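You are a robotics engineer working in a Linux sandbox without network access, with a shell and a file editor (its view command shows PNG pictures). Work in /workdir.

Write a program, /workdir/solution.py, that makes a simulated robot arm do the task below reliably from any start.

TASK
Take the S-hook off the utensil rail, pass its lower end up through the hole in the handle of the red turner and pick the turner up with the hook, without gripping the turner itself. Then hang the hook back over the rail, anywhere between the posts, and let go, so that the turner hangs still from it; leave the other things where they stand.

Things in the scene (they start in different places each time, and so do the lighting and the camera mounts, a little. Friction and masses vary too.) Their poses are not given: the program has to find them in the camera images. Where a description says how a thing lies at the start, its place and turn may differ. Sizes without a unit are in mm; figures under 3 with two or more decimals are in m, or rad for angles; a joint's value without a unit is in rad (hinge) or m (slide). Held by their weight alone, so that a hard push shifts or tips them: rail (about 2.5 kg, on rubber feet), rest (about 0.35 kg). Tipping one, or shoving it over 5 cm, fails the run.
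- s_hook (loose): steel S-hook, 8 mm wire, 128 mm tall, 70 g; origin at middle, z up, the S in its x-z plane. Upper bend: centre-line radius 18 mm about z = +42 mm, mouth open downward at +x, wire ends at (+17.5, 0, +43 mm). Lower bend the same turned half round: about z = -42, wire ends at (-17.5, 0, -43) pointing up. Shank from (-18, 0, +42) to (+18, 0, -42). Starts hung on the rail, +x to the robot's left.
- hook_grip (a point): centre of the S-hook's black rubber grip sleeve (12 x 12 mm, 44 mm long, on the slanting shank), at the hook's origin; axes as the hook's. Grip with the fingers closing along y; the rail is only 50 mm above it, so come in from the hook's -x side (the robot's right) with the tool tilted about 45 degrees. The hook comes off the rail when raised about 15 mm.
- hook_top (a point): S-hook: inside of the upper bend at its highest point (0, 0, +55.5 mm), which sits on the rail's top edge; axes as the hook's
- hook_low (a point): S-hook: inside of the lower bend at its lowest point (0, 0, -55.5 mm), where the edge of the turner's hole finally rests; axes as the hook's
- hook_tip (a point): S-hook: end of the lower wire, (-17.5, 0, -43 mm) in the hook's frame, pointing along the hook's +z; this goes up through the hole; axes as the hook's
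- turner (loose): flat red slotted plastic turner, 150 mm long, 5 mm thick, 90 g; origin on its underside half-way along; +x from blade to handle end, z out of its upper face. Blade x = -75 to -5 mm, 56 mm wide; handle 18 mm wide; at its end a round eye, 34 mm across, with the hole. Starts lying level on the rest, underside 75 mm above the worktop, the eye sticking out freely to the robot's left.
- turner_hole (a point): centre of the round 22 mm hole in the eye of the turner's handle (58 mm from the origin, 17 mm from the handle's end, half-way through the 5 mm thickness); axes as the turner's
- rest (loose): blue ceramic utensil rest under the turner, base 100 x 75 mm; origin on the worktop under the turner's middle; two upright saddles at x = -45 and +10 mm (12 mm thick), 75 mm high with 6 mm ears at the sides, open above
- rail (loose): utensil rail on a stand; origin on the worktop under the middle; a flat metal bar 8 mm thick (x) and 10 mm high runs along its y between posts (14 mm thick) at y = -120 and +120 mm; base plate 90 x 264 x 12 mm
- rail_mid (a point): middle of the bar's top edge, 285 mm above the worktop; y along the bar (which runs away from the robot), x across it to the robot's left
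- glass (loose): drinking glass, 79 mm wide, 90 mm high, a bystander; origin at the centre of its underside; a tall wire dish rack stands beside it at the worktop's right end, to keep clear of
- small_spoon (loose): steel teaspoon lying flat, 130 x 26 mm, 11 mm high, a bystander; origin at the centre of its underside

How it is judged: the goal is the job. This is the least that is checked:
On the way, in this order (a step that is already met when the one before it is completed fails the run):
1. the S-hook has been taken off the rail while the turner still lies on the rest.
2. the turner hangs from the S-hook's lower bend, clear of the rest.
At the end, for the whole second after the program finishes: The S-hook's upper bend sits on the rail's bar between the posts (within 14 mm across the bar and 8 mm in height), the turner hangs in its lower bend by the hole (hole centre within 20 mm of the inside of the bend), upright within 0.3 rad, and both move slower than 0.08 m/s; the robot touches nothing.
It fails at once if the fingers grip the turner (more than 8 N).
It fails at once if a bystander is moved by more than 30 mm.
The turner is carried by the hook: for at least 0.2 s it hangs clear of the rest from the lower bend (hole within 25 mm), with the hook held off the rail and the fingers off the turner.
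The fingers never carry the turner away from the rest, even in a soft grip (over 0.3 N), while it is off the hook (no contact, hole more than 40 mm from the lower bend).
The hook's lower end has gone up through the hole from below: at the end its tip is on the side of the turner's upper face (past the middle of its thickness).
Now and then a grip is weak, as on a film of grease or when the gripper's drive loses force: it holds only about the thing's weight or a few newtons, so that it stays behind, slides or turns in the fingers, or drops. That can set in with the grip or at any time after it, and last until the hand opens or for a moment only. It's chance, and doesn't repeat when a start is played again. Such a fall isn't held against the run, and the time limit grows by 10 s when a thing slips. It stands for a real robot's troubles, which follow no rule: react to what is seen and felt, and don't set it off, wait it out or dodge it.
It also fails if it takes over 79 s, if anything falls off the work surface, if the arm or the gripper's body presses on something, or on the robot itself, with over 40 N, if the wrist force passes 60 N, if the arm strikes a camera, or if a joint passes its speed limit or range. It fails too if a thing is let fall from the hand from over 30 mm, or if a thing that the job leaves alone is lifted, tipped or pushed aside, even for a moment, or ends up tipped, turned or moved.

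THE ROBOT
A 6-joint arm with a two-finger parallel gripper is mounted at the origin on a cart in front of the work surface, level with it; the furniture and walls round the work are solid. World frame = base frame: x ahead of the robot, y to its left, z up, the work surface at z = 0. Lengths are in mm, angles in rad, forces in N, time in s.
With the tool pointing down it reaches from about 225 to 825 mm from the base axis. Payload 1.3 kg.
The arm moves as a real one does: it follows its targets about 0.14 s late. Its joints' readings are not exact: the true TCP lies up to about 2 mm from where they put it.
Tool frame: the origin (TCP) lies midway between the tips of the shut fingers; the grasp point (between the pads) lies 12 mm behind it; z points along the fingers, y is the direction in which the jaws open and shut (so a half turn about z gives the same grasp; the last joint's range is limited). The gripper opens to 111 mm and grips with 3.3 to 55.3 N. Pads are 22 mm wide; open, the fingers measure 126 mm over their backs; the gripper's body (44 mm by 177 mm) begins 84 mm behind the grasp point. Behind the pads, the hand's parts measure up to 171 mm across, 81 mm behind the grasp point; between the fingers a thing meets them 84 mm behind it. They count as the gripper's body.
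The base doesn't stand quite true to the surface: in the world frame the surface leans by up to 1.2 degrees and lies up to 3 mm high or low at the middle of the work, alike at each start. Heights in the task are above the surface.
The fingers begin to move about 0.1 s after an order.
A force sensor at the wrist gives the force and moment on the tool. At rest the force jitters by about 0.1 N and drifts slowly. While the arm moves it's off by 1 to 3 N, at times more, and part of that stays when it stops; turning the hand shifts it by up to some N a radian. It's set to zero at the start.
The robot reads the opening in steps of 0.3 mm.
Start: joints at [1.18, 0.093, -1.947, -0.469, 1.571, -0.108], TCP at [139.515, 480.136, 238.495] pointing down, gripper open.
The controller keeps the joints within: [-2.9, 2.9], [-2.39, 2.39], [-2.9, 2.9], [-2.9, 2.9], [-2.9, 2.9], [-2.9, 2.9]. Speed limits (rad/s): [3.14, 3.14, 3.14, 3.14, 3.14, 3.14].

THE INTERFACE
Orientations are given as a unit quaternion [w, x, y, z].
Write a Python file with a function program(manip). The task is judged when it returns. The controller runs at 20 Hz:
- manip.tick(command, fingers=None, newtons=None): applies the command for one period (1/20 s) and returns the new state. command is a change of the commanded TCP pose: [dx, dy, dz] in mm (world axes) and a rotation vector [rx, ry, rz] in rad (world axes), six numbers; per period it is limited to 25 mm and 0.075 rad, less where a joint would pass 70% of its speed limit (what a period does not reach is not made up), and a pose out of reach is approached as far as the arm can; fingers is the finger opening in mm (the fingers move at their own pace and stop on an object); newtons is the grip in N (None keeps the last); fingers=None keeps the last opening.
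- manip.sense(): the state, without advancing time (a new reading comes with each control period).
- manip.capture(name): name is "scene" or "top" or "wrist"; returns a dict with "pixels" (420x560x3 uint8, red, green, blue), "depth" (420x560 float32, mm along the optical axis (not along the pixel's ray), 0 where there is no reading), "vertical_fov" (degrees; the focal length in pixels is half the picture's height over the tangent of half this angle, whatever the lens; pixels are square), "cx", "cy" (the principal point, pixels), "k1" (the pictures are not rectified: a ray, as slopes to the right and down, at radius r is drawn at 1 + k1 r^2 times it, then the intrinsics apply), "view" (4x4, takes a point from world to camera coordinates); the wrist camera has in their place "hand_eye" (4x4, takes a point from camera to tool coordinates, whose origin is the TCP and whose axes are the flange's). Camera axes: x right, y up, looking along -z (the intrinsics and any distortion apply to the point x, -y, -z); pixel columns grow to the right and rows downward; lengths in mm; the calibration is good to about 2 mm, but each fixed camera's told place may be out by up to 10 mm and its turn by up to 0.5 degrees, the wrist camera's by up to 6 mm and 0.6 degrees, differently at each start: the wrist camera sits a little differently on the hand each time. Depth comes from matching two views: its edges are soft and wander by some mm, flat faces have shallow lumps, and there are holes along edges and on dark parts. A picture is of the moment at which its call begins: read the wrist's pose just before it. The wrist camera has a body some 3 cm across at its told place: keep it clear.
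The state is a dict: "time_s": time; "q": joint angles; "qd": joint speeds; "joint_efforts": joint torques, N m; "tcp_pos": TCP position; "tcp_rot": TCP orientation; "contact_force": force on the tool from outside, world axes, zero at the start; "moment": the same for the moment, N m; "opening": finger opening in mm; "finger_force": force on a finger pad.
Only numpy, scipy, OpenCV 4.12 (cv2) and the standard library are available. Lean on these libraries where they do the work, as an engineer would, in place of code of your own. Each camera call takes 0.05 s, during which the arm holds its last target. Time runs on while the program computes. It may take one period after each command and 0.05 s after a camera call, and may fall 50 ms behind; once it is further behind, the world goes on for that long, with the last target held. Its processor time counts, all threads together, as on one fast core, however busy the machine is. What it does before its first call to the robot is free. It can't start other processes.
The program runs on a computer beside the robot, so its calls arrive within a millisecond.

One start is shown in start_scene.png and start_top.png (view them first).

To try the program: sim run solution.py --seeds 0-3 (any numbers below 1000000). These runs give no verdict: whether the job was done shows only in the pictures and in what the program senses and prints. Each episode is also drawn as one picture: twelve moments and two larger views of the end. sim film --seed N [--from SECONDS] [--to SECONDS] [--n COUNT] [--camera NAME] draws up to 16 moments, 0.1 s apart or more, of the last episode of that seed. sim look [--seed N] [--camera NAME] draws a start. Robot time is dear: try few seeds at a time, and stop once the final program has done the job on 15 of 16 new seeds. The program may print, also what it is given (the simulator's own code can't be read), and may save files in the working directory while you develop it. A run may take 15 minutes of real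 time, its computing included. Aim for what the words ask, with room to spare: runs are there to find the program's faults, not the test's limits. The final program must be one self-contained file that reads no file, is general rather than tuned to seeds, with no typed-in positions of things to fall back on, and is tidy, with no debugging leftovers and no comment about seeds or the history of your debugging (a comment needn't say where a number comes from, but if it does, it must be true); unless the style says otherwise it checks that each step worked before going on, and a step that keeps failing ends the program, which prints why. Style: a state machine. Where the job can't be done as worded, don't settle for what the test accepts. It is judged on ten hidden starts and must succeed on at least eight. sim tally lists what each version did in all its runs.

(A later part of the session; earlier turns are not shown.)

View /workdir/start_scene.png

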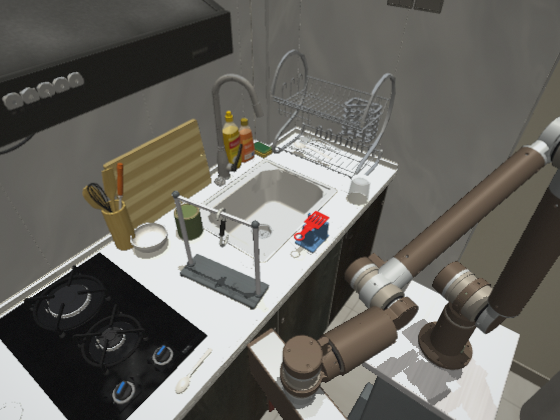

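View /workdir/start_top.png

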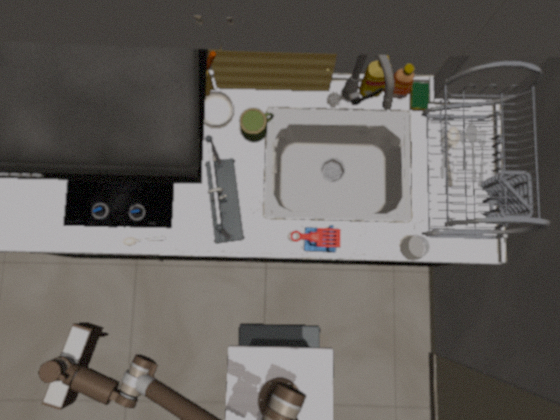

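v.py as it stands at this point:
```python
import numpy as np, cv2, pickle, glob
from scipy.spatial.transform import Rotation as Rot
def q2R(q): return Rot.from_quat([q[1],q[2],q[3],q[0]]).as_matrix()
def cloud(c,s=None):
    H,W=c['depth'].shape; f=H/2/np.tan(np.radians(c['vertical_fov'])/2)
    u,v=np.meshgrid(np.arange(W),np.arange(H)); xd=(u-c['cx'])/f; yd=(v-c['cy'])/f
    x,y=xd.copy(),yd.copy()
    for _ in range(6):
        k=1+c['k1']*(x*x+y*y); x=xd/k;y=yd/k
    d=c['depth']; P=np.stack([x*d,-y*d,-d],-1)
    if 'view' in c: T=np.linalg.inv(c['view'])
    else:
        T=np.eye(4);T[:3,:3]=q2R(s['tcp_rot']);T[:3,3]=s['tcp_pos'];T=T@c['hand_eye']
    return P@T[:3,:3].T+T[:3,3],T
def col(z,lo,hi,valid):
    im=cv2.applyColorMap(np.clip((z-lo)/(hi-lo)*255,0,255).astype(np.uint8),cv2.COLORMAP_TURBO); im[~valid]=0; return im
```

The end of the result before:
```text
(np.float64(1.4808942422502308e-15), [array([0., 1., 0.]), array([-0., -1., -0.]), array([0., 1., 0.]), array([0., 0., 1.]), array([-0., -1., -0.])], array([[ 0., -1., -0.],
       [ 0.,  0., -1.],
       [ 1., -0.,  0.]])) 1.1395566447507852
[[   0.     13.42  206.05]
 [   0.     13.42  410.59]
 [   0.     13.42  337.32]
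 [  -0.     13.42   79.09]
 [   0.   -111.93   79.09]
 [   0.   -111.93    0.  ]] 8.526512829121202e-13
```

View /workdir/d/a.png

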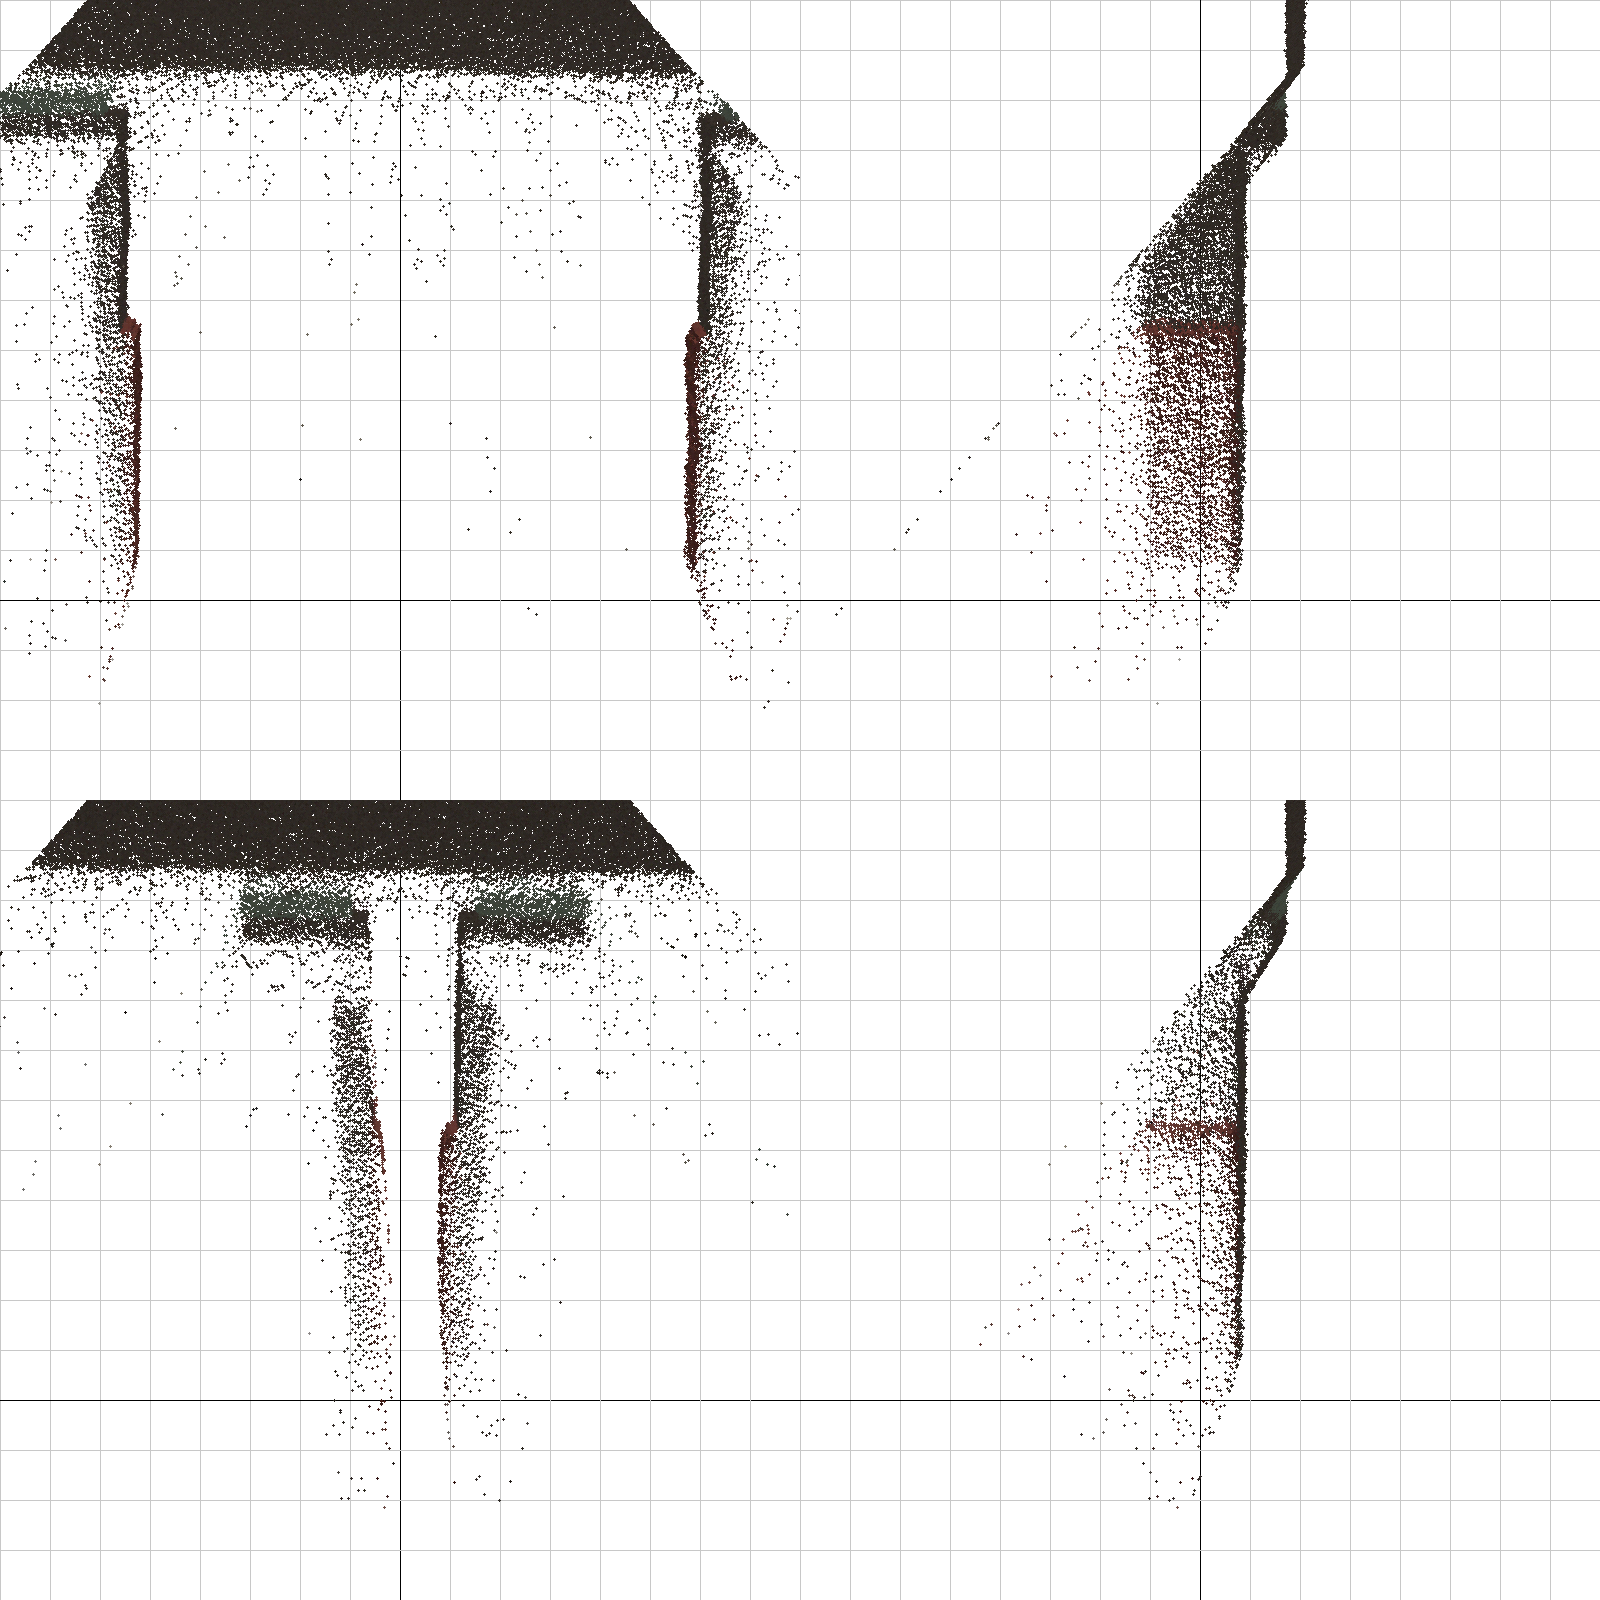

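```bash
cd /workdir; cat > v6.py <<'E'
from v import *
np.set_printoptions(suppress=True,linewidth=200,precision=2)
I={'tcp_rot':[1,0,0,0],'tcp_pos':[0,0,0]}
cs=[pickle.load(open(f,'rb'))['wrist'] for f in sorted(glob.glob('d/start*'))]
log,sh=pickle.load(open('d/e1.pkl','rb'))
cs+=[c for t,n,s,c in sh if n=='wrist' and t!='closed']
for c in cs:
    P,T=cloud(c,I); ok=(c['depth']>0)&(c['depth']<190); p=P[ok]; col_=c['pixels'][ok].astype(float)
    body=p[(p[:,2]<-114)&(abs(p[:,1])<40)]
    A=np.c_[np.ones(len(body)),body[:,1],body[:,2]+125]; k=np.linalg.lstsq(A,body[:,0],rcond=None)[0]
    red=(col_[:,0]>1.6*col_[:,1])&(col_[:,0]>25)&(abs(abs(p[:,1])-55)<12)&(abs(p[:,0])<20)
    o=[]
    for sg in(-1,1):
        q=p[red&(p[:,1]*sg>0)]; f=p[(p[:,1]*sg>50)&(p[:,1]*sg<75)&(p[:,2]>-75)&(p[:,2]<-15)]
        o+=[np.median(q[q[:,2]>-45][:,1]),np.percentile(q[:,2],5),np.percentile(f[:,0],85)]
    # front edge of body
    e=p[(abs(p[:,1])<40)&(p[:,0]>k[0]-3)]
    print(k*[1,57,57],np.array(o),(o[0]+o[3])/2,np.percentile(e[:,2],99.5))
cv2.imwrite('d/a.png',np.hstack([c['pixels'][...,::-1] for c in cs[:4]]))
E
python3 v6.py
```

View /workdir/d/a.png

```text
[17.94 -0.18 -2.25] [-53.85 -51.62   6.86  57.52 -51.92   6.01] 1.8343813734239163 -101.80472050881302
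[20.34  0.25 -1.68] [-58.64 -54.13   8.67  52.44 -54.31   8.87] -3.098499482655658 -103.5785379220129
[22.65  0.1  -0.85] [-54.65 -55.27  11.07  56.98 -54.54  11.1 ] 1.1602310531786273 -104.9524352951428
[19.41  0.19 -1.87] [-52.72 -55.03   7.75  58.53 -53.97   7.92] 2.9051369835734207 -104.42746277546416
[19.4   0.19 -1.84] [ -52.83 -111.38    7.69   58.53  -55.18    7.81] 2.8459163706250017 -104.28509294847535
[19.41  0.2  -2.1 ] [-52.9  -55.27   7.76  58.49 -53.88   7.9 ] 2.7945550600619065 -104.35563271419953
[19.4  0.2 -1.9] [-52.75 -55.08   7.72  58.47 -53.91   7.98] 2.8641321241029125 -104.42701872572609
[19.39  0.17 -1.84] [-52.79 -55.12   7.82  58.48 -53.93   7.97] 2.8418466997834813 -104.28691837880858
[19.37  0.16 -1.76] [-52.64 -55.79   7.69  58.46 -54.44   7.92] 2.9099257990088567 31.032708449859005
```

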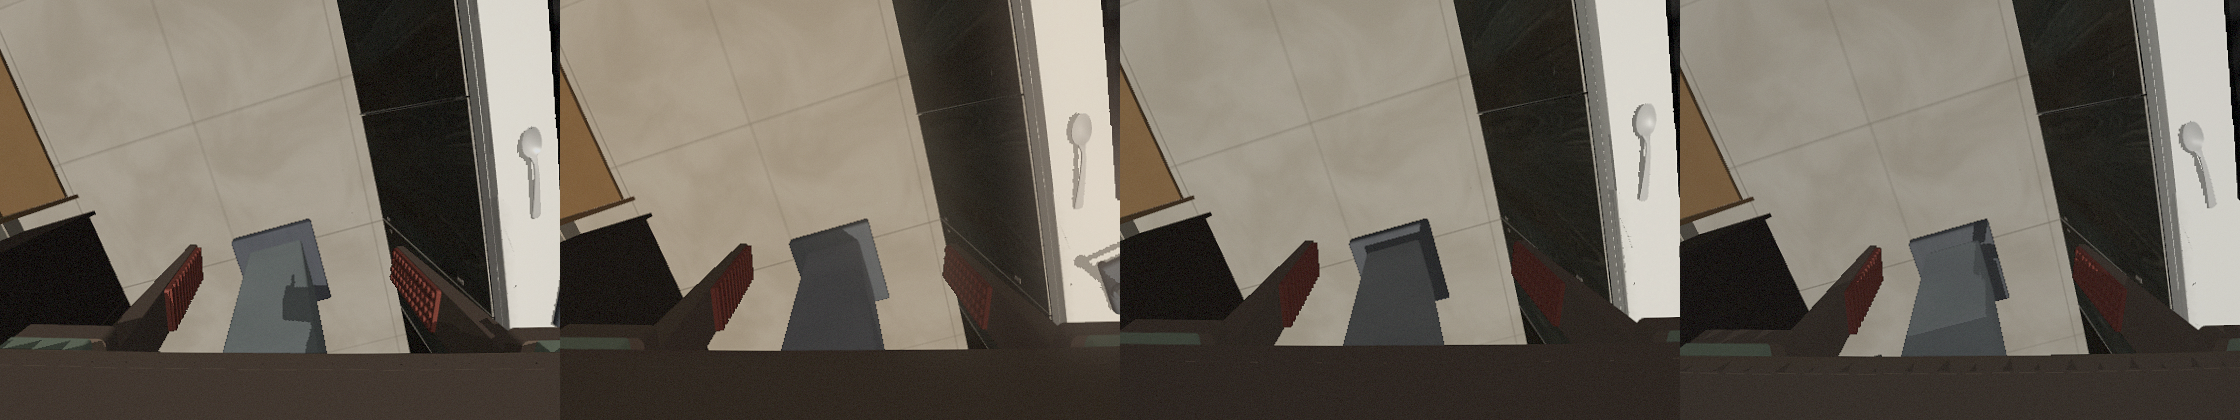

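```bash
cd /workdir; cat > solution.py <<'E'
"""Take the S-hook off the rail, pick the turner up with it and hang both back on the rail.

Poses are 4x4 matrices, lengths are in mm. The hook is gripped from its -x side with the wrist
camera underneath the hand, so that the camera sees the hook's tip and the turner's eye together.
"""
import cv2
import numpy as np
from scipy.interpolate import PchipInterpolator
from scipy.optimize import least_squares
from scipy.spatial import cKDTree
from scipy.spatial.transform import Rotation, Slerp

PERIOD = 0.05
GRIP_NEWTONS = 40.0
APPROACH_OPENING = 44.0
GRIP_TILT = np.radians(45)
GRASP_DEPTH = 12.0
BODY_HALF_WIDTH = 22.0

HOOK_TOP = np.array([0.0, 0.0, 55.5])
HOOK_LOW = np.array([0.0, 0.0, -55.5])
HOOK_TIP = np.array([-17.5, 0.0, -43.0])
RAIL_HEIGHT = 285.0
POST_OFFSET = 120.0
TURNER_TOP = 80.0
HOLE_TO_RIM = 11.0
HOLE_TO_SADDLE_EDGE = 109.0
HOLE_TO_BLADE_END = 133.0


# ---------------------------------------------------------------- geometry

def pose(position=(0, 0, 0), yaw=0.0, pitch=0.0):
    T = np.eye(4)
    T[:3, :3] = Rotation.from_euler("ZY", [yaw, pitch]).as_matrix()
    T[:3, 3] = position
    return T


def shift(x=0.0, y=0.0, z=0.0):
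    T = np.eye(4)
    T[:3, 3] = x, y, z
    return T


def apply(T, points):
    return np.asarray(points) @ T[:3, :3].T + T[:3, 3]


inv = np.linalg.inv


def yaw_of(T):
    """Heading of a frame's x axis, taken from its level y axis."""
    return np.arctan2(-T[0, 1], T[1, 1])


def rotation_between(a, b):
    return Rotation.from_matrix(b[:3, :3] @ a[:3, :3].T).as_rotvec()


def limited(vector, size):
    return vector * min(1.0, size / max(np.linalg.norm(vector), 1e-9))


def tool_pose(state):
    T = shift(*state["tcp_pos"])
    T[:3, :3] = Rotation.from_quat(state["tcp_rot"], scalar_first=True).as_matrix()
    return T


def segment(a, b, step=0.5):
    return np.linspace(a, b, int(np.linalg.norm(np.subtract(b, a)) / step) + 1)


def hook_line():
    angle = np.linspace(0, np.pi, 110)
    bend = np.column_stack([-18 * np.cos(angle), 0 * angle, 42 + 18 * np.sin(angle)])
    shank = segment([-18, 0, 42], [18, 0, -42])
    # The sleeve's face stands proud of the wire on the side from which it is seen.
    shank[np.linalg.norm(shank, axis=1) < 22] += [-2.3, 0, -1.0]
    return np.vstack([bend, shank, -bend])


def rail_line(step=0.5):
    """Centre lines of the bar and of the posts' upper parts, about the middle of the bar's top."""
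    parts = [segment([0, -POST_OFFSET, -5], [0, POST_OFFSET, -5], step)]
    parts += [segment([0, y, -5], [0, y, -170], step) for y in (-POST_OFFSET, POST_OFFSET)]
    return np.vstack(parts)


HOOK_LINE = cKDTree(hook_line())
RAIL_LINE = cKDTree(rail_line())
TOOL_ON_HOOK = pose(pitch=np.pi - GRIP_TILT) @ shift(z=GRASP_DEPTH)


def fit_line_model(model, points, start, free, scales=(6.0, 3.0)):
    """Refine the pose of a centre-line model. `free` picks from x, y, z, rx, ry, rz of its frame."""
    local = apply(inv(start), points[::len(points) // 400 + 1])

    def change(values):
        twist = np.zeros(6)
        twist[list(free)] = values
        T = shift(*twist[:3])
        T[:3, :3] = Rotation.from_rotvec(twist[3:] / 50).as_matrix()
        return T

    def distances(values):
        T = change(values)
        return model.query((local - T[:3, 3]) @ T[:3, :3])[0]

    values = np.zeros(len(free))
    for scale in scales:
        values = least_squares(lambda v: distances(v - 10), values + 10, loss="cauchy", f_scale=scale,
                               diff_step=0.02, xtol=1e-3, ftol=1e-3, max_nfev=15).x - 10
    return start @ change(values)


def coverage(line, points, reach):
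    """Share of a model's line that has measured points next to it."""
    if len(points) == 0:
        return 0.0
    return float(np.mean(cKDTree(points).query(line)[0] < reach))


# ---------------------------------------------------------------- perception

class View:
    """One picture, with a ray for each pixel and the camera's pose."""
    ray_tables = {}

    def __init__(self, name, picture, camera, tool):
        self.pixels, self.depth = picture["pixels"], picture["depth"]
        self.camera, self.tool = camera, tool
        key = (name, picture["vertical_fov"], picture["cx"], picture["cy"], picture["k1"])
        if key not in self.ray_tables:
            self.ray_tables[key] = self.make_rays(picture)
        self.rays = self.ray_tables[key]

    @staticmethod
    def make_rays(picture):
        rows, columns = picture["depth"].shape
        focal = rows / 2 / np.tan(np.radians(picture["vertical_fov"]) / 2)
        matrix = np.array([[focal, 0, picture["cx"]], [0, focal, picture["cy"]], [0, 0, 1]])
        grid = np.dstack(np.meshgrid(np.arange(columns), np.arange(rows))).astype(np.float32)
        slopes = cv2.undistortPoints(grid.reshape(-1, 1, 2), matrix, np.array([picture["k1"], 0, 0, 0]))
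        slopes = slopes.reshape(rows, columns, 2)
        return np.dstack([slopes[..., 0], -slopes[..., 1], -np.ones((rows, columns), np.float32)])

    def points(self, mask=True, behind=0.0):
        """World points of the masked pixels, `behind` mm past the surface along each ray."""
        mask = mask & (self.depth > 0)
        rays = self.rays[mask]
        return apply(self.camera, rays * (self.depth[mask] + behind / np.linalg.norm(rays, axis=1))[:, None])

    def on_level(self, rows, columns, height):
        """Where the pixels' rays meet a level plane."""
        rays = self.rays[rows, columns] @ self.camera[:3, :3].T
        origin = self.camera[:3, 3]
        return origin + rays * ((height - origin[2]) / np.minimum(rays[:, 2], -1e-3))[:, None]

    def red(self):
        hue, saturation, value = cv2.split(cv2.cvtColor(self.pixels, cv2.COLOR_RGB2HSV))
        return ((hue < 7) | (hue > 170)) & (saturation > 125) & (value > 30)

    def off_hand(self, points, opening):
        """The points that are not on the fingers or the gripper's body."""
        x, y, z = apply(inv(self.tool), points).T
        finger = (abs(x) < 17) & (z < 8) & (abs(y) > opening / 2 - 5) & (abs(y) < opening / 2 + 18)
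        return points[~finger & (z > -75)]


def within_reach(points):
    return (points[:, 0] > 380) & (np.hypot(points[:, 0], points[:, 1]) < 830)


def camera_offset(view):
    """How far the wrist camera misplaces the open hand, in tool axes."""
    def seen(mask):
        return apply(inv(view.tool), view.points(mask & (view.depth < 190)))

    hand, pads = seen(True), seen(view.red())
    side = hand[(hand[:, 2] < -114) & (abs(hand[:, 1]) < 40), 0]
    pads = pads[(pads[:, 2] > -45) & (pads[:, 2] < -5) & (abs(pads[:, 0]) < 20), 1]
    if min(len(side), np.sum(pads > 0), np.sum(pads < 0)) < 30:
        return np.zeros(3)
    middle = (np.median(pads[pads > 0]) + np.median(pads[pads < 0])) / 2
    return np.array([np.median(side) - BODY_HALF_WIDTH, middle, 0.0])


def spot_rail(view):
    """Rough pose of the rail: the place where bar and posts are seen with free space round them."""
    points = view.points(behind=4.5)
    points = points[within_reach(points) & (points[:, 2] > 100) & (points[:, 2] < RAIL_HEIGHT + 70)]
    level = points[abs(points[:, 2] - (RAIL_HEIGHT - 10)) < 25]
    if len(level) < 20:
        return None
    tree = cKDTree(points)
    centres = np.unique(np.round(level[:, :2] / 12), axis=0) * 12
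    centres = np.column_stack([centres, np.full(len(centres), RAIL_HEIGHT - 5)])
    solid = rail_line(25)
    empty = np.vstack([segment([x, -120, z], [x, 120, z], 60) for x, z in ((0, 45), (45, 0), (-45, 0))])

    def nearness(line, yaw):
        gaps = tree.query(centres[:, None] + apply(pose(yaw=yaw), line), distance_upper_bound=25)[0]
        return np.clip(1 - gaps / 25, 0, 1).mean(axis=1)

    yaws = np.pi / 2 + np.radians(np.arange(-36, 37, 6))
    scores = np.array([nearness(solid, yaw) - nearness(empty, yaw) for yaw in yaws])
    turn, place = np.unravel_index(scores.argmax(), scores.shape)
    return pose(centres[place], yaws[turn]) if scores.max() > 0.25 else None


def spot_turner(view):
    """Rough pose of the turner's hole, from the largest red patch at the height of the rest."""
    count, labels, stats, _ = cv2.connectedComponentsWithStats(view.red().astype(np.uint8))
    for label in 1 + np.argsort(-stats[1:count, cv2.CC_STAT_AREA])[:8]:
        patch = labels == label
        points = view.points(patch)
        if len(points) < 40 or within_reach(points).mean() < 0.8:
            continue
        if abs(np.median(points[:, 2]) - TURNER_TOP) > 40:
            continue
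        flat = view.on_level(*np.nonzero(patch), TURNER_TOP)
        centre = flat.mean(axis=0)
        axis = np.linalg.svd(flat - centre, full_matrices=False)[2][0]
        axis *= np.sign(axis[1])
        blade_end = centre + axis * np.percentile((flat - centre) @ axis, 1)
        return pose(blade_end + axis * HOLE_TO_BLADE_END, np.arctan2(axis[1], axis[0]))
    return None


def measure_hole(view, guess):
    """Pose of the hole of the turner lying level, from a wrist picture; None if it is not there."""
    red = view.red().astype(np.uint8)
    face = view.points(cv2.erode(red, np.ones((3, 3), np.uint8)) > 0)
    face = face[(np.linalg.norm(face - guess[:3, 3], axis=1) < 75) & (abs(face[:, 2] - guess[2, 3]) < 15)]
    if len(face) < 100:
        return None
    height = np.median(face[:, 2]) - 2.5
    contours, tree = cv2.findContours(red, cv2.RETR_CCOMP, cv2.CHAIN_APPROX_NONE)
    for contour, links in zip(contours, tree[0]):
        if links[3] < 0 or len(contour) < 25:
            continue
        outline = view.on_level(contour[:, 0, 1], contour[:, 0, 0], height)
        centre, axes, _ = cv2.fitEllipse(outline[:, :2].astype(np.float32))
        centre = np.array([*centre, height])
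        if min(axes) < 11 or not 19 < max(axes) < 28 or np.linalg.norm(centre - guess[:3, 3]) > 50:
            continue
        flat = view.on_level(*np.nonzero(red), height) - centre
        radius = np.linalg.norm(flat, axis=1)
        handle = flat[(radius > 25) & (radius < 55) & (flat @ guess[:3, 0] < 0)]
        if len(handle) > 50:
            x, y, _ = -handle.mean(axis=0)
            return pose(centre, np.arctan2(y, x))
    return None


def measure_rail(points, guess):
    """Pose of the middle of the bar's top edge; None if bar and posts are not seen."""
    points = points[RAIL_LINE.query(apply(inv(guess), points), distance_upper_bound=40)[0] < 40]
    if len(points) < 200:
        return None
    rail = fit_line_model(RAIL_LINE, points, guess, (0, 1, 2, 3, 5), scales=(15.0, 6.0, 3.0))
    return rail if coverage(apply(rail, rail_line(5)), points, 6) > 0.5 else None


def measure_hung_hook(points, rail):
    """Pose of the hook hanging from the bar; None if it is not there."""
    local = apply(inv(rail), points)
    x, y, z = local.T
    below = (abs(x) < 35) & (abs(y) < POST_OFFSET - 16) & (z < -18) & (z > -125)
    if below.sum() < 60:
        return None
    along = np.median(y[below])
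    points = points[(abs(x) < 40) & (abs(y - along) < 14) & (z < 15) & (z > -130)
                    & ((z < -16) | (abs(x) > 10))]
    if len(points) < 60:
        return None
    guess = pose(apply(rail, [0, along, 0]) - HOOK_TOP, yaw_of(rail))
    hook = fit_line_model(HOOK_LINE, points, guess, (0, 1, 2, 4))
    return hook if coverage(apply(hook, HOOK_LINE.data[::6]), points, 5) > 0.45 else None


def measure_held_hook(view, guess):
    """Pose of the hook in the tool frame; None if it is not between the fingers."""
    near = (view.depth < 300) & (cv2.dilate(view.red().astype(np.uint8), np.ones((5, 5), np.uint8)) == 0)
    near[:, :230] = near[:, 370:] = False
    points = apply(inv(view.tool), view.points(near, behind=3.3))
    x, y, z = points.T
    points = points[(abs(y) < 7) & (z > -75) & ((z > 6) | (abs(x) > 15)) & (np.hypot(x, z) < 110)]
    if len(points) < 40:
        return None
    hook = fit_line_model(HOOK_LINE, points, guess, (0, 1, 2, 4))
    explained = np.mean(HOOK_LINE.query(apply(inv(hook), points))[0] < 5)
    return hook if explained > 0.6 else None


# ---------------------------------------------------------------- motion

class Arm:
    """Smooth moves on top of the controller's pose increments."""

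    def __init__(self, manip):
        self.manip = manip
        self.state = manip.sense()
        self.target = tool_pose(self.state)
        self.camera_error = np.zeros(3)

    @property
    def time(self):
        return self.state["time_s"]

    @property
    def tool(self):
        return tool_pose(self.state)

    def look(self, name="wrist"):
        self.state = self.manip.sense()
        tool = self.tool
        picture = self.manip.capture(name)
        self.state = self.manip.sense()
        if name == "wrist":
            return View(name, picture, tool @ shift(*-self.camera_error) @ picture["hand_eye"], tool)
        return View(name, picture, inv(picture["view"]), tool)

    def step(self, goal, trim=0.0, **gripper):
        """One period towards `goal`; `trim` also takes out that share of the standing error."""
        move = limited(goal[:3, 3] - self.target[:3, 3], 22.0)
        turn = limited(rotation_between(self.target, goal), 0.065)
        error = np.r_[limited(self.target[:3, 3] - self.state["tcp_pos"], 8.0),
                      limited(rotation_between(self.tool, self.target), 0.03)]
        self.state = self.manip.tick(np.r_[move, turn] + trim * error, **gripper)
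        self.target = self.target.copy()
        self.target[:3, 3] += move
        self.target[:3, :3] = Rotation.from_rotvec(turn).as_matrix() @ self.target[:3, :3]

    def pause(self, seconds, **gripper):
        for _ in range(round(seconds / PERIOD)):
            self.step(self.target, **gripper)

    def settle(self, tolerance=1.2, longest=1.2):
        """Let the arm catch up, then take out what error remains."""
        self.pause(0.25)
        end = self.time + longest
        while self.time < end and np.linalg.norm(self.target[:3, 3] - self.state["tcp_pos"]) > tolerance:
            self.step(self.target, trim=0.12)

    def glide(self, goals, speed=250.0, watch=None):
        """Move smoothly through the poses at a mean `speed`, calling `watch` every 0.2 s."""
        poses = [self.target, *goals]
        spans = [max(np.linalg.norm(b[:3, 3] - a[:3, 3]) / speed,
                     np.linalg.norm(rotation_between(a, b)) / 0.75, 1e-3) for a, b in zip(poses, poses[1:])]
        knots = np.r_[0, np.cumsum(spans)] / sum(spans)
        knots[-1] = 1.0
        positions = PchipInterpolator(knots, [T[:3, 3] for T in poses])
        rotations = Slerp(knots, Rotation.from_matrix([T[:3, :3] for T in poses]))
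        duration = sum(spans) + 0.25
        clock, ticks = 0.0, 0
        while clock < duration:
            ticks += 1
            if watch and ticks % 3 == 0:
                watch()
                clock += PERIOD
            clock += PERIOD
            share = (1 - np.cos(np.pi * min(clock / duration, 1.0))) / 2
            goal = shift(*positions(share))
            goal[:3, :3] = rotations(share).as_matrix()
            self.step(goal)


# ---------------------------------------------------------------- the job

class Failed(Exception):
    pass


class Job:
    def __init__(self, manip):
        self.arm = Arm(manip)
        self.rail = self.hole = self.hook = None
        self.held = inv(TOOL_ON_HOOK)

    def say(self, text):
        print(f"{self.arm.time:5.1f} s  {text}")

    def move_hook(self, poses, speed, watch=None):
        self.arm.glide([T @ inv(self.held) for T in poses], speed, watch or self.watch)

    def watch(self):
        view = self.arm.look()
        held = measure_held_hook(view, self.held)
        if held is None:
            self.say("   hook not seen")
        else:
            d = inv(self.held) @ held
            self.say("   %s %.1f tip %s ff %.1f op %.1f" % (d[:3, 3].round(1), np.degrees(np.arctan2(d[0, 2], d[0, 0])), (apply(d, HOOK_TIP) - HOOK_TIP).round(1), self.arm.state["finger_force"], self.arm.state["opening"]))

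    def locate(self):
        arm = self.arm
        arm.camera_error = camera_offset(arm.look())
        self.rail, self.hole = spot_rail(arm.look("scene")), spot_turner(arm.look("top"))
        self.say(f"{arm.camera_error} {self.rail[:3,3]} {yaw_of(self.rail)} {self.hole[:3,3]} {yaw_of(self.hole)}")
        goal = self.hole @ shift(-30, 0, 130) @ TOOL_ON_HOOK
        via = pose([330, 220, 270], 2.95 - np.pi, np.pi - 0.15)
        arm.glide([via, goal], 260)
        return "survey_turner"

    def survey_turner(self):
        self.arm.settle(2)
        self.hole = measure_hole(self.arm.look(), self.hole)
        self.say(f"{self.hole[:3,3]} {yaw_of(self.hole)}")
        return "survey_hook"

    def survey_hook(self):
        arm = self.arm
        arm.glide([self.rail @ shift(-95, 0, -35) @ TOOL_ON_HOOK])
        arm.settle(2)
        view = arm.look()
        points = view.off_hand(view.points(view.depth < 480, behind=4.0), arm.state["opening"])
        self.rail = measure_rail(points, self.rail)
        self.hook = measure_hung_hook(points, self.rail)
        self.say(f"{self.rail[:3,3]} {yaw_of(self.rail)} {(inv(self.rail)@self.hook).round(2)}")
        return "grip"

    def grip(self):
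        arm = self.arm
        grasp = self.hook @ TOOL_ON_HOOK
        arm.step(arm.target, fingers=APPROACH_OPENING)
        arm.glide([grasp @ shift(z=-45)], 200)
        arm.glide([grasp], 90)
        arm.settle()
        arm.look()
        arm.pause(0.6, fingers=0, newtons=GRIP_NEWTONS)
        self.held = inv(TOOL_ON_HOOK)
        self.watch()
        self.held = measure_held_hook(arm.look(), self.held)
        return "unhook"

    def unhook(self):
        upright = pose(self.hook[:3, 3], yaw_of(self.hook))
        self.move_hook([upright @ shift(x, 0, z) for x, z in ((-1, 6), (-5, 14), (-8, 22), (-22, 23), (-60, 23))], 60)
        return "carry"

    def tip_at(self, x, z):
        return self.hole @ shift(x, 0, z) @ shift(*-HOOK_TIP)

    def carry(self):
        self.move_hook([self.tip_at(40, 50), self.tip_at(33, -12)], 160)
        self.arm.settle()
        view = self.arm.look()
        self.held = measure_held_hook(view, self.held)
        hole = measure_hole(view, self.hole)
        self.say(f"{hole[:3,3]} {yaw_of(hole)}")
        self.hole[:3, 3] = hole[:3, 3]
        return "thread"

    def thread(self):
        self.move_hook([self.tip_at(0, -12)], 50)
        self.arm.settle()
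        self.watch()
        self.move_hook([self.tip_at(0, 7)], 40)
        self.watch()
        return "lift"

    def lift(self):
        radius = HOLE_TO_SADDLE_EDGE + HOLE_TO_RIM
        pivot = self.hole @ shift(x=-HOLE_TO_SADDLE_EDGE)
        path = [(radius * np.cos(a) + 4, radius * np.sin(a)) for a in np.radians([6, 20, 35, 50, 65])]
        path += [(22, 127), (3, 142), (-2, 175)]
        self.move_hook([pivot @ shift(x, 0, z) @ shift(*-HOOK_LOW) for x, z in path], 70)
        self.watch()
        return "carry_back"

    def top_at(self, x, z):
        return pose(self.rail[:3, 3], yaw_of(self.rail)) @ shift(x, 0, z) @ shift(*-HOOK_TOP)

    def carry_back(self):
        self.move_hook([self.top_at(-110, 75), self.top_at(-55, 23)], 130)
        self.arm.settle()
        self.watch()
        return "hang"

    def hang(self):
        self.move_hook([self.top_at(x, z) for x, z in ((-22, 23), (-8, 22), (-5, 14), (-1, 6), (0, 1.5))], 45)
        self.arm.settle()
        self.watch()
        return "release"

    def release(self):
        arm = self.arm
        arm.pause(0.6, fingers=APPROACH_OPENING)
        arm.glide([arm.target @ shift(z=-70)], 120)
        for _ in range(10):
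            arm.pause(0.1)
            arm.look()
        return None


def program(manip):
    job = Job(manip)
    state = "locate"
    while state:
        job.say(state)
        state = getattr(job, state)()
E
cat > rec.py <<'E'
import pickle, time, traceback, os
import numpy as np
np.set_printoptions(suppress=True,precision=2,linewidth=160)
S={}
exec(compile(open('solution.py').read(),'solution.py','exec'),S)
class Rec:
    def __init__(s,m): s.m=m; s.log=[]; s.shots=[]
    def sense(s): return s.m.sense()
    def tick(s,c,fingers=None,newtons=None):
        st=s.m.tick(c,fingers=fingers,newtons=newtons); s.log.append(dict(st,cmd=np.array(c))); return st
    def capture(s,n):
        st=s.m.sense(); c=s.m.capture(n); s.shots.append((n,st,c)); return c
def program(m):
    r=Rec(m)
    try: S['program'](r)
    except Exception: traceback.print_exc(); print(traceback.format_exc())
    name='d/r%d_%d.pkl'%(time.time()%100000,r.shots[1][2]['view'][0,3]*10)
    print(name); pickle.dump((r.log,r.shots),open(name,'wb'))
E
cat > t1.py <<'E'
import pickle,glob,time
from solution import *
np.set_printoptions(suppress=True,precision=2,linewidth=160)
for f in sorted(glob.glob('d/start*')):
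    o=pickle.load(open(f,'rb')); T=tool_pose(o['s']); t=time.time()
    r=spot_rail(View('scene',o['scene'],inv(o['scene']['view']),T)); t1=time.time()
    h=spot_turner(View('top',o['top'],inv(o['top']['view']),T))
    print(r[:3,3],yaw_of(r),h[:3,3],yaw_of(h),camera_offset(View('wrist',o['wrist'],T@o['wrist']['hand_eye'],T)),t1-t,time.time()-t1)
log,sh=pickle.load(open('d/e1.pkl','rb'))
for t,n,s,c in sh:
    if n!='wrist': continue
    T=tool_pose(s); v=View(n,c,T@shift(2.6,-2.85)@c['hand_eye'],T); t0=time.time()
    if t in('turner','t2'):
        hh=measure_hole(v,h); print(t,None if hh is None else (hh[:3,3],yaw_of(hh)),time.time()-t0)
    else:
        p=v.off_hand(v.points(v.depth<480,behind=4),s['opening']); rr=measure_rail(p,r); k=measure_hung_hook(p,rr)
        print(t,rr[:3,3],yaw_of(rr),rr[2,1],None if k is None else (k[:3,3],(inv(rr)@k)[:3,3],k[0,2],k[1,2]),time.time()-t0)
print(pose([330, 220, 270], 2.95 - np.pi, np.pi - 0.15))
E
python3 t1.py
```

```text
[624. 168. 280.] 1.361356816555577 [480.39  27.98  80.  ] 1.6277114656785852 [-4.36  1.83  0.  ] 0.07344627380371094 0.050653934478759766
[624. 240. 280.] 1.7802358370342162 [466.23 -49.93  80.  ] 1.545899419676804 [0. 0. 0.] 0.03870439529418945 0.008716106414794922
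[648. 240. 280.] 1.6755160819145563 [479.23 -94.03  80.  ] 1.4925220293196537 [0.58 1.15 0.  ] 0.03775382041931152 0.007842302322387695
[648. 216. 280.] 1.361356816555577 [491.48 -44.44  80.  ] 1.5471579011635161 [-2.82  2.88  0.  ] 0.0364382266998291 0.0089111328125
turner (array([487.47, -44.36,  80.26]), np.float64(1.5557964826823498)) 0.022132158279418945
far [652.62 224.85 289.16] 1.3151888945910686 -0.013256861286500304 (array([622.95, 237.18, 231.16]), array([  4.4 ,  32.59, -57.58]), np.float64(-0.007555592909959308), np.float64(-0.02891278635413154)) 0.07924914360046387
near [650.87 224.33 289.02] 1.3157847255207908 -0.013390363536053067 (array([621.65, 234.47, 231.37]), array([  2.42,  31.6 , -57.23]), np.float64(-0.005669170105548392), np.float64(-0.021747024585742854)) 0.06790757179260254
closed [649.39 224.68 288.34] 1.319429339153434 -0.031962052092644376 (array([621.06, 234.6 , 231.91]), array([  2.52,  31.7 , -55.45]), np.float64(-0.010691549635890788), np.float64(-0.041633996140164435)) 0.062125444412231445
side [648.72 224.07 288.38] 1.328408678498136 -0.013240548335095532 (array([619.74, 233.63, 231.44]), array([  2.31,  31.17, -56.53]), np.float64(-0.002050158421882856), np.float64(-0.008291883454605615)) 0.06178474426269531
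t2 (array([486.73, -45.73,  79.79]), np.float64(1.534431158786715)) 0.004797220230102539
[[ -0.97   0.19   0.15 330.  ]
 [  0.19   0.98  -0.03 220.  ]
 [ -0.15   0.    -0.99 270.  ]
 [  0.     0.     0.     1.  ]]
```

```bash
cd /workdir; python3 - <<'E'
s=open('solution.py').read()
s=s.replace('''    def seen(mask):
        return apply(inv(view.tool), view.points(mask & (view.depth < 190)))

    hand, pads = seen(True), seen(view.red())
    side = hand[(hand[:, 2] < -114) & (abs(hand[:, 1]) < 40), 0]
    pads = pads[(pads[:, 2] > -45) & (pads[:, 2] < -5) & (abs(pads[:, 0]) < 20), 1]
    if min(len(side), np.sum(pads > 0), np.sum(pads < 0)) < 30:
        return np.zeros(3)
''','''    x, y, z = apply(inv(view.tool), view.points(view.depth < 190)).T
    side = x[(z < -114) & (abs(y) < 40)]
    pads = y[(z > -45) & (z < -10) & (x > -9) & (x < 3)]
    if min(len(side), np.sum(pads > 0), np.sum(pads < 0)) < 30:
        return np.zeros(3)
''')
s=s.replace('''        via = pose([330, 220, 270], 2.95 - np.pi, np.pi - 0.15)
        arm.glide([via, goal], 260)''','''        arm.glide([pose([300, 260, 260], -0.45, np.pi - 0.1), pose([370, 50, 260], 0.6, np.pi - 0.4), goal], 280)''')
s=s.replace('''        grasp = self.hook @ TOOL_ON_HOOK
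''','''        along = apply(inv(self.rail), self.hook[:3, 3])[1]
        self.hook = pose(apply(self.rail, [0, along, 0]) - HOOK_TOP, yaw_of(self.rail))
        grasp = self.hook @ TOOL_ON_HOOK
''')
s=s.replace('''        self.held = measure_held_hook(arm.look(), self.held)
        return "unhook"''','''        self.held = measure_held_hook(arm.look(), self.held)
        self.hook = arm.tool @ self.held
        self.say(f"{(inv(self.rail)@self.hook).round(2)}")
        self.seat = pose(apply(self.hook, HOOK_TOP), yaw_of(self.rail))
        return "unhook"''')
s=s.replace("        upright = pose(self.hook[:3, 3], yaw_of(self.hook))\n","")
s=s.replace("[upright @ shift(x, 0, z) for","[self.top_at(x, z) for")
s=s.replace("return pose(self.rail[:3, 3], yaw_of(self.rail)) @ shift(x, 0, z)","return self.seat @ shift(x, 0, z)")
open('solution.py','w').write(s)
E
python3 t1.py | head -4; sim run rec.py --seeds 0
```

```text
[624. 168. 280.] 1.361356816555577 [480.39  27.98  80.  ] 1.6277114656785852 [-4.36  1.81  0.  ] 0.04429125785827637 0.03799104690551758
[624. 240. 280.] 1.7802358370342162 [466.23 -49.93  80.  ] 1.545899419676804 [-1.84 -3.05  0.  ] 0.033042192459106445 0.006578207015991211
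[648. 240. 280.] 1.6755160819145563 [479.23 -94.03  80.  ] 1.4925220293196537 [0.58 1.24 0.  ] 0.03198575973510742 0.005682945251464844
[648. 216. 280.] 1.361356816555577 [491.48 -44.44  80.  ] 1.5471579011635161 [-2.82  2.91  0.  ] 0.02995920181274414 0.006559848785400391
seed 0: ran (7.96 s, 0.06 s of it while the program computed)
  peaks (forces smoothed over 0.04 s; joint_speed as a share of its limit): {'wrist_N': 2.87, 'joint_speed': 0.58}
  printed:
    Traceback (most recent call last):
      File "/workdir/rec.py", line 15, in program
        try: S['program'](r)
             ~~~~~~~~~~~~^^^
      File "solution.py", line 505, in program
        state = getattr(job, state)()
      File "solution.py", line 408, in survey_turner
        self.say(f"{self.hole[:3,3]} {yaw_of(self.hole)}")
                    ~~~~~~~~~^^^^^^
    TypeError: 'NoneType' object is not subscriptable
      0.0 s  locate
      0.2 s  [-2.81  2.88  0.  ] [648. 216. 280.] 1.361356816555577 [490.89 -44.44  80.  ] 1.5563338841927081
      5.2 s  survey_turner
    Traceback (most recent call last):
      File "/workdir/rec.py", line 15, in program
        try: S['program'](r)
             ~~~~~~~~~~~~^^^
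      File "solution.py", line 505, in program
        state = getattr(job, state)()
      File "solution.py", line 408, in survey_turner
        self.say(f"{self.hole[:3,3]} {yaw_of(self.hole)}")
                    ~~~~~~~~~^^^^^^
    TypeError: 'NoneType' object is not subscriptable
    
    d/r16352_4276.pkl
seed 0 drawn, picture: /workdir/pics/film_6_0.png
1 run
```

```bash
cd /workdir; cat > t2.py <<'E'
import pickle,glob,sys
from solution import *
np.set_printoptions(suppress=True,precision=2,linewidth=160)
def load(f=None):
    f=f or max(glob.glob('d/r*.pkl'),key=__import__('os').path.getmtime)
    log,sh=pickle.load(open(f,'rb')); T=tool_pose(sh[0][1]); e=camera_offset(View('wrist',sh[0][2],T@sh[0][2]['hand_eye'],T))
    V=[]
    for n,s,c in sh:
        T=tool_pose(s); v=View(n,c,T@shift(*-e)@c['hand_eye'] if n=='wrist' else inv(c['view']),T); v.s=s; v.name=n; v.t=s['time_s']; V.append(v)
    return log,V
def col(z,lo,hi):
    im=cv2.applyColorMap(np.clip((z-lo)/(hi-lo)*255,0,255).astype(np.uint8),cv2.COLORMAP_TURBO); im[z==0]=0; return im
def sheet(ims,n):
    ims=list(ims)
    while len(ims)%n: ims.append(ims[0]*0)
    cv2.imwrite('d/a.png',np.vstack([np.hstack(ims[i:i+n]) for i in range(0,len(ims),n)]))
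E
python3 - <<'E'
from t2 import *
log,V=load(); v=V[-1]; print(v.tool)
sheet([v.pixels[...,::-1],col(v.depth,100,400),np.dstack([v.red()*255]*3).astype(np.uint8)],3)
E
```

View /workdir/d/a.png

```text
[[ -0.41  -0.85   0.32  76.01]
 [ -0.59   0.52   0.61 350.62]
 [ -0.69   0.07  -0.72 225.08]
 [  0.     0.     0.     1.  ]]
```

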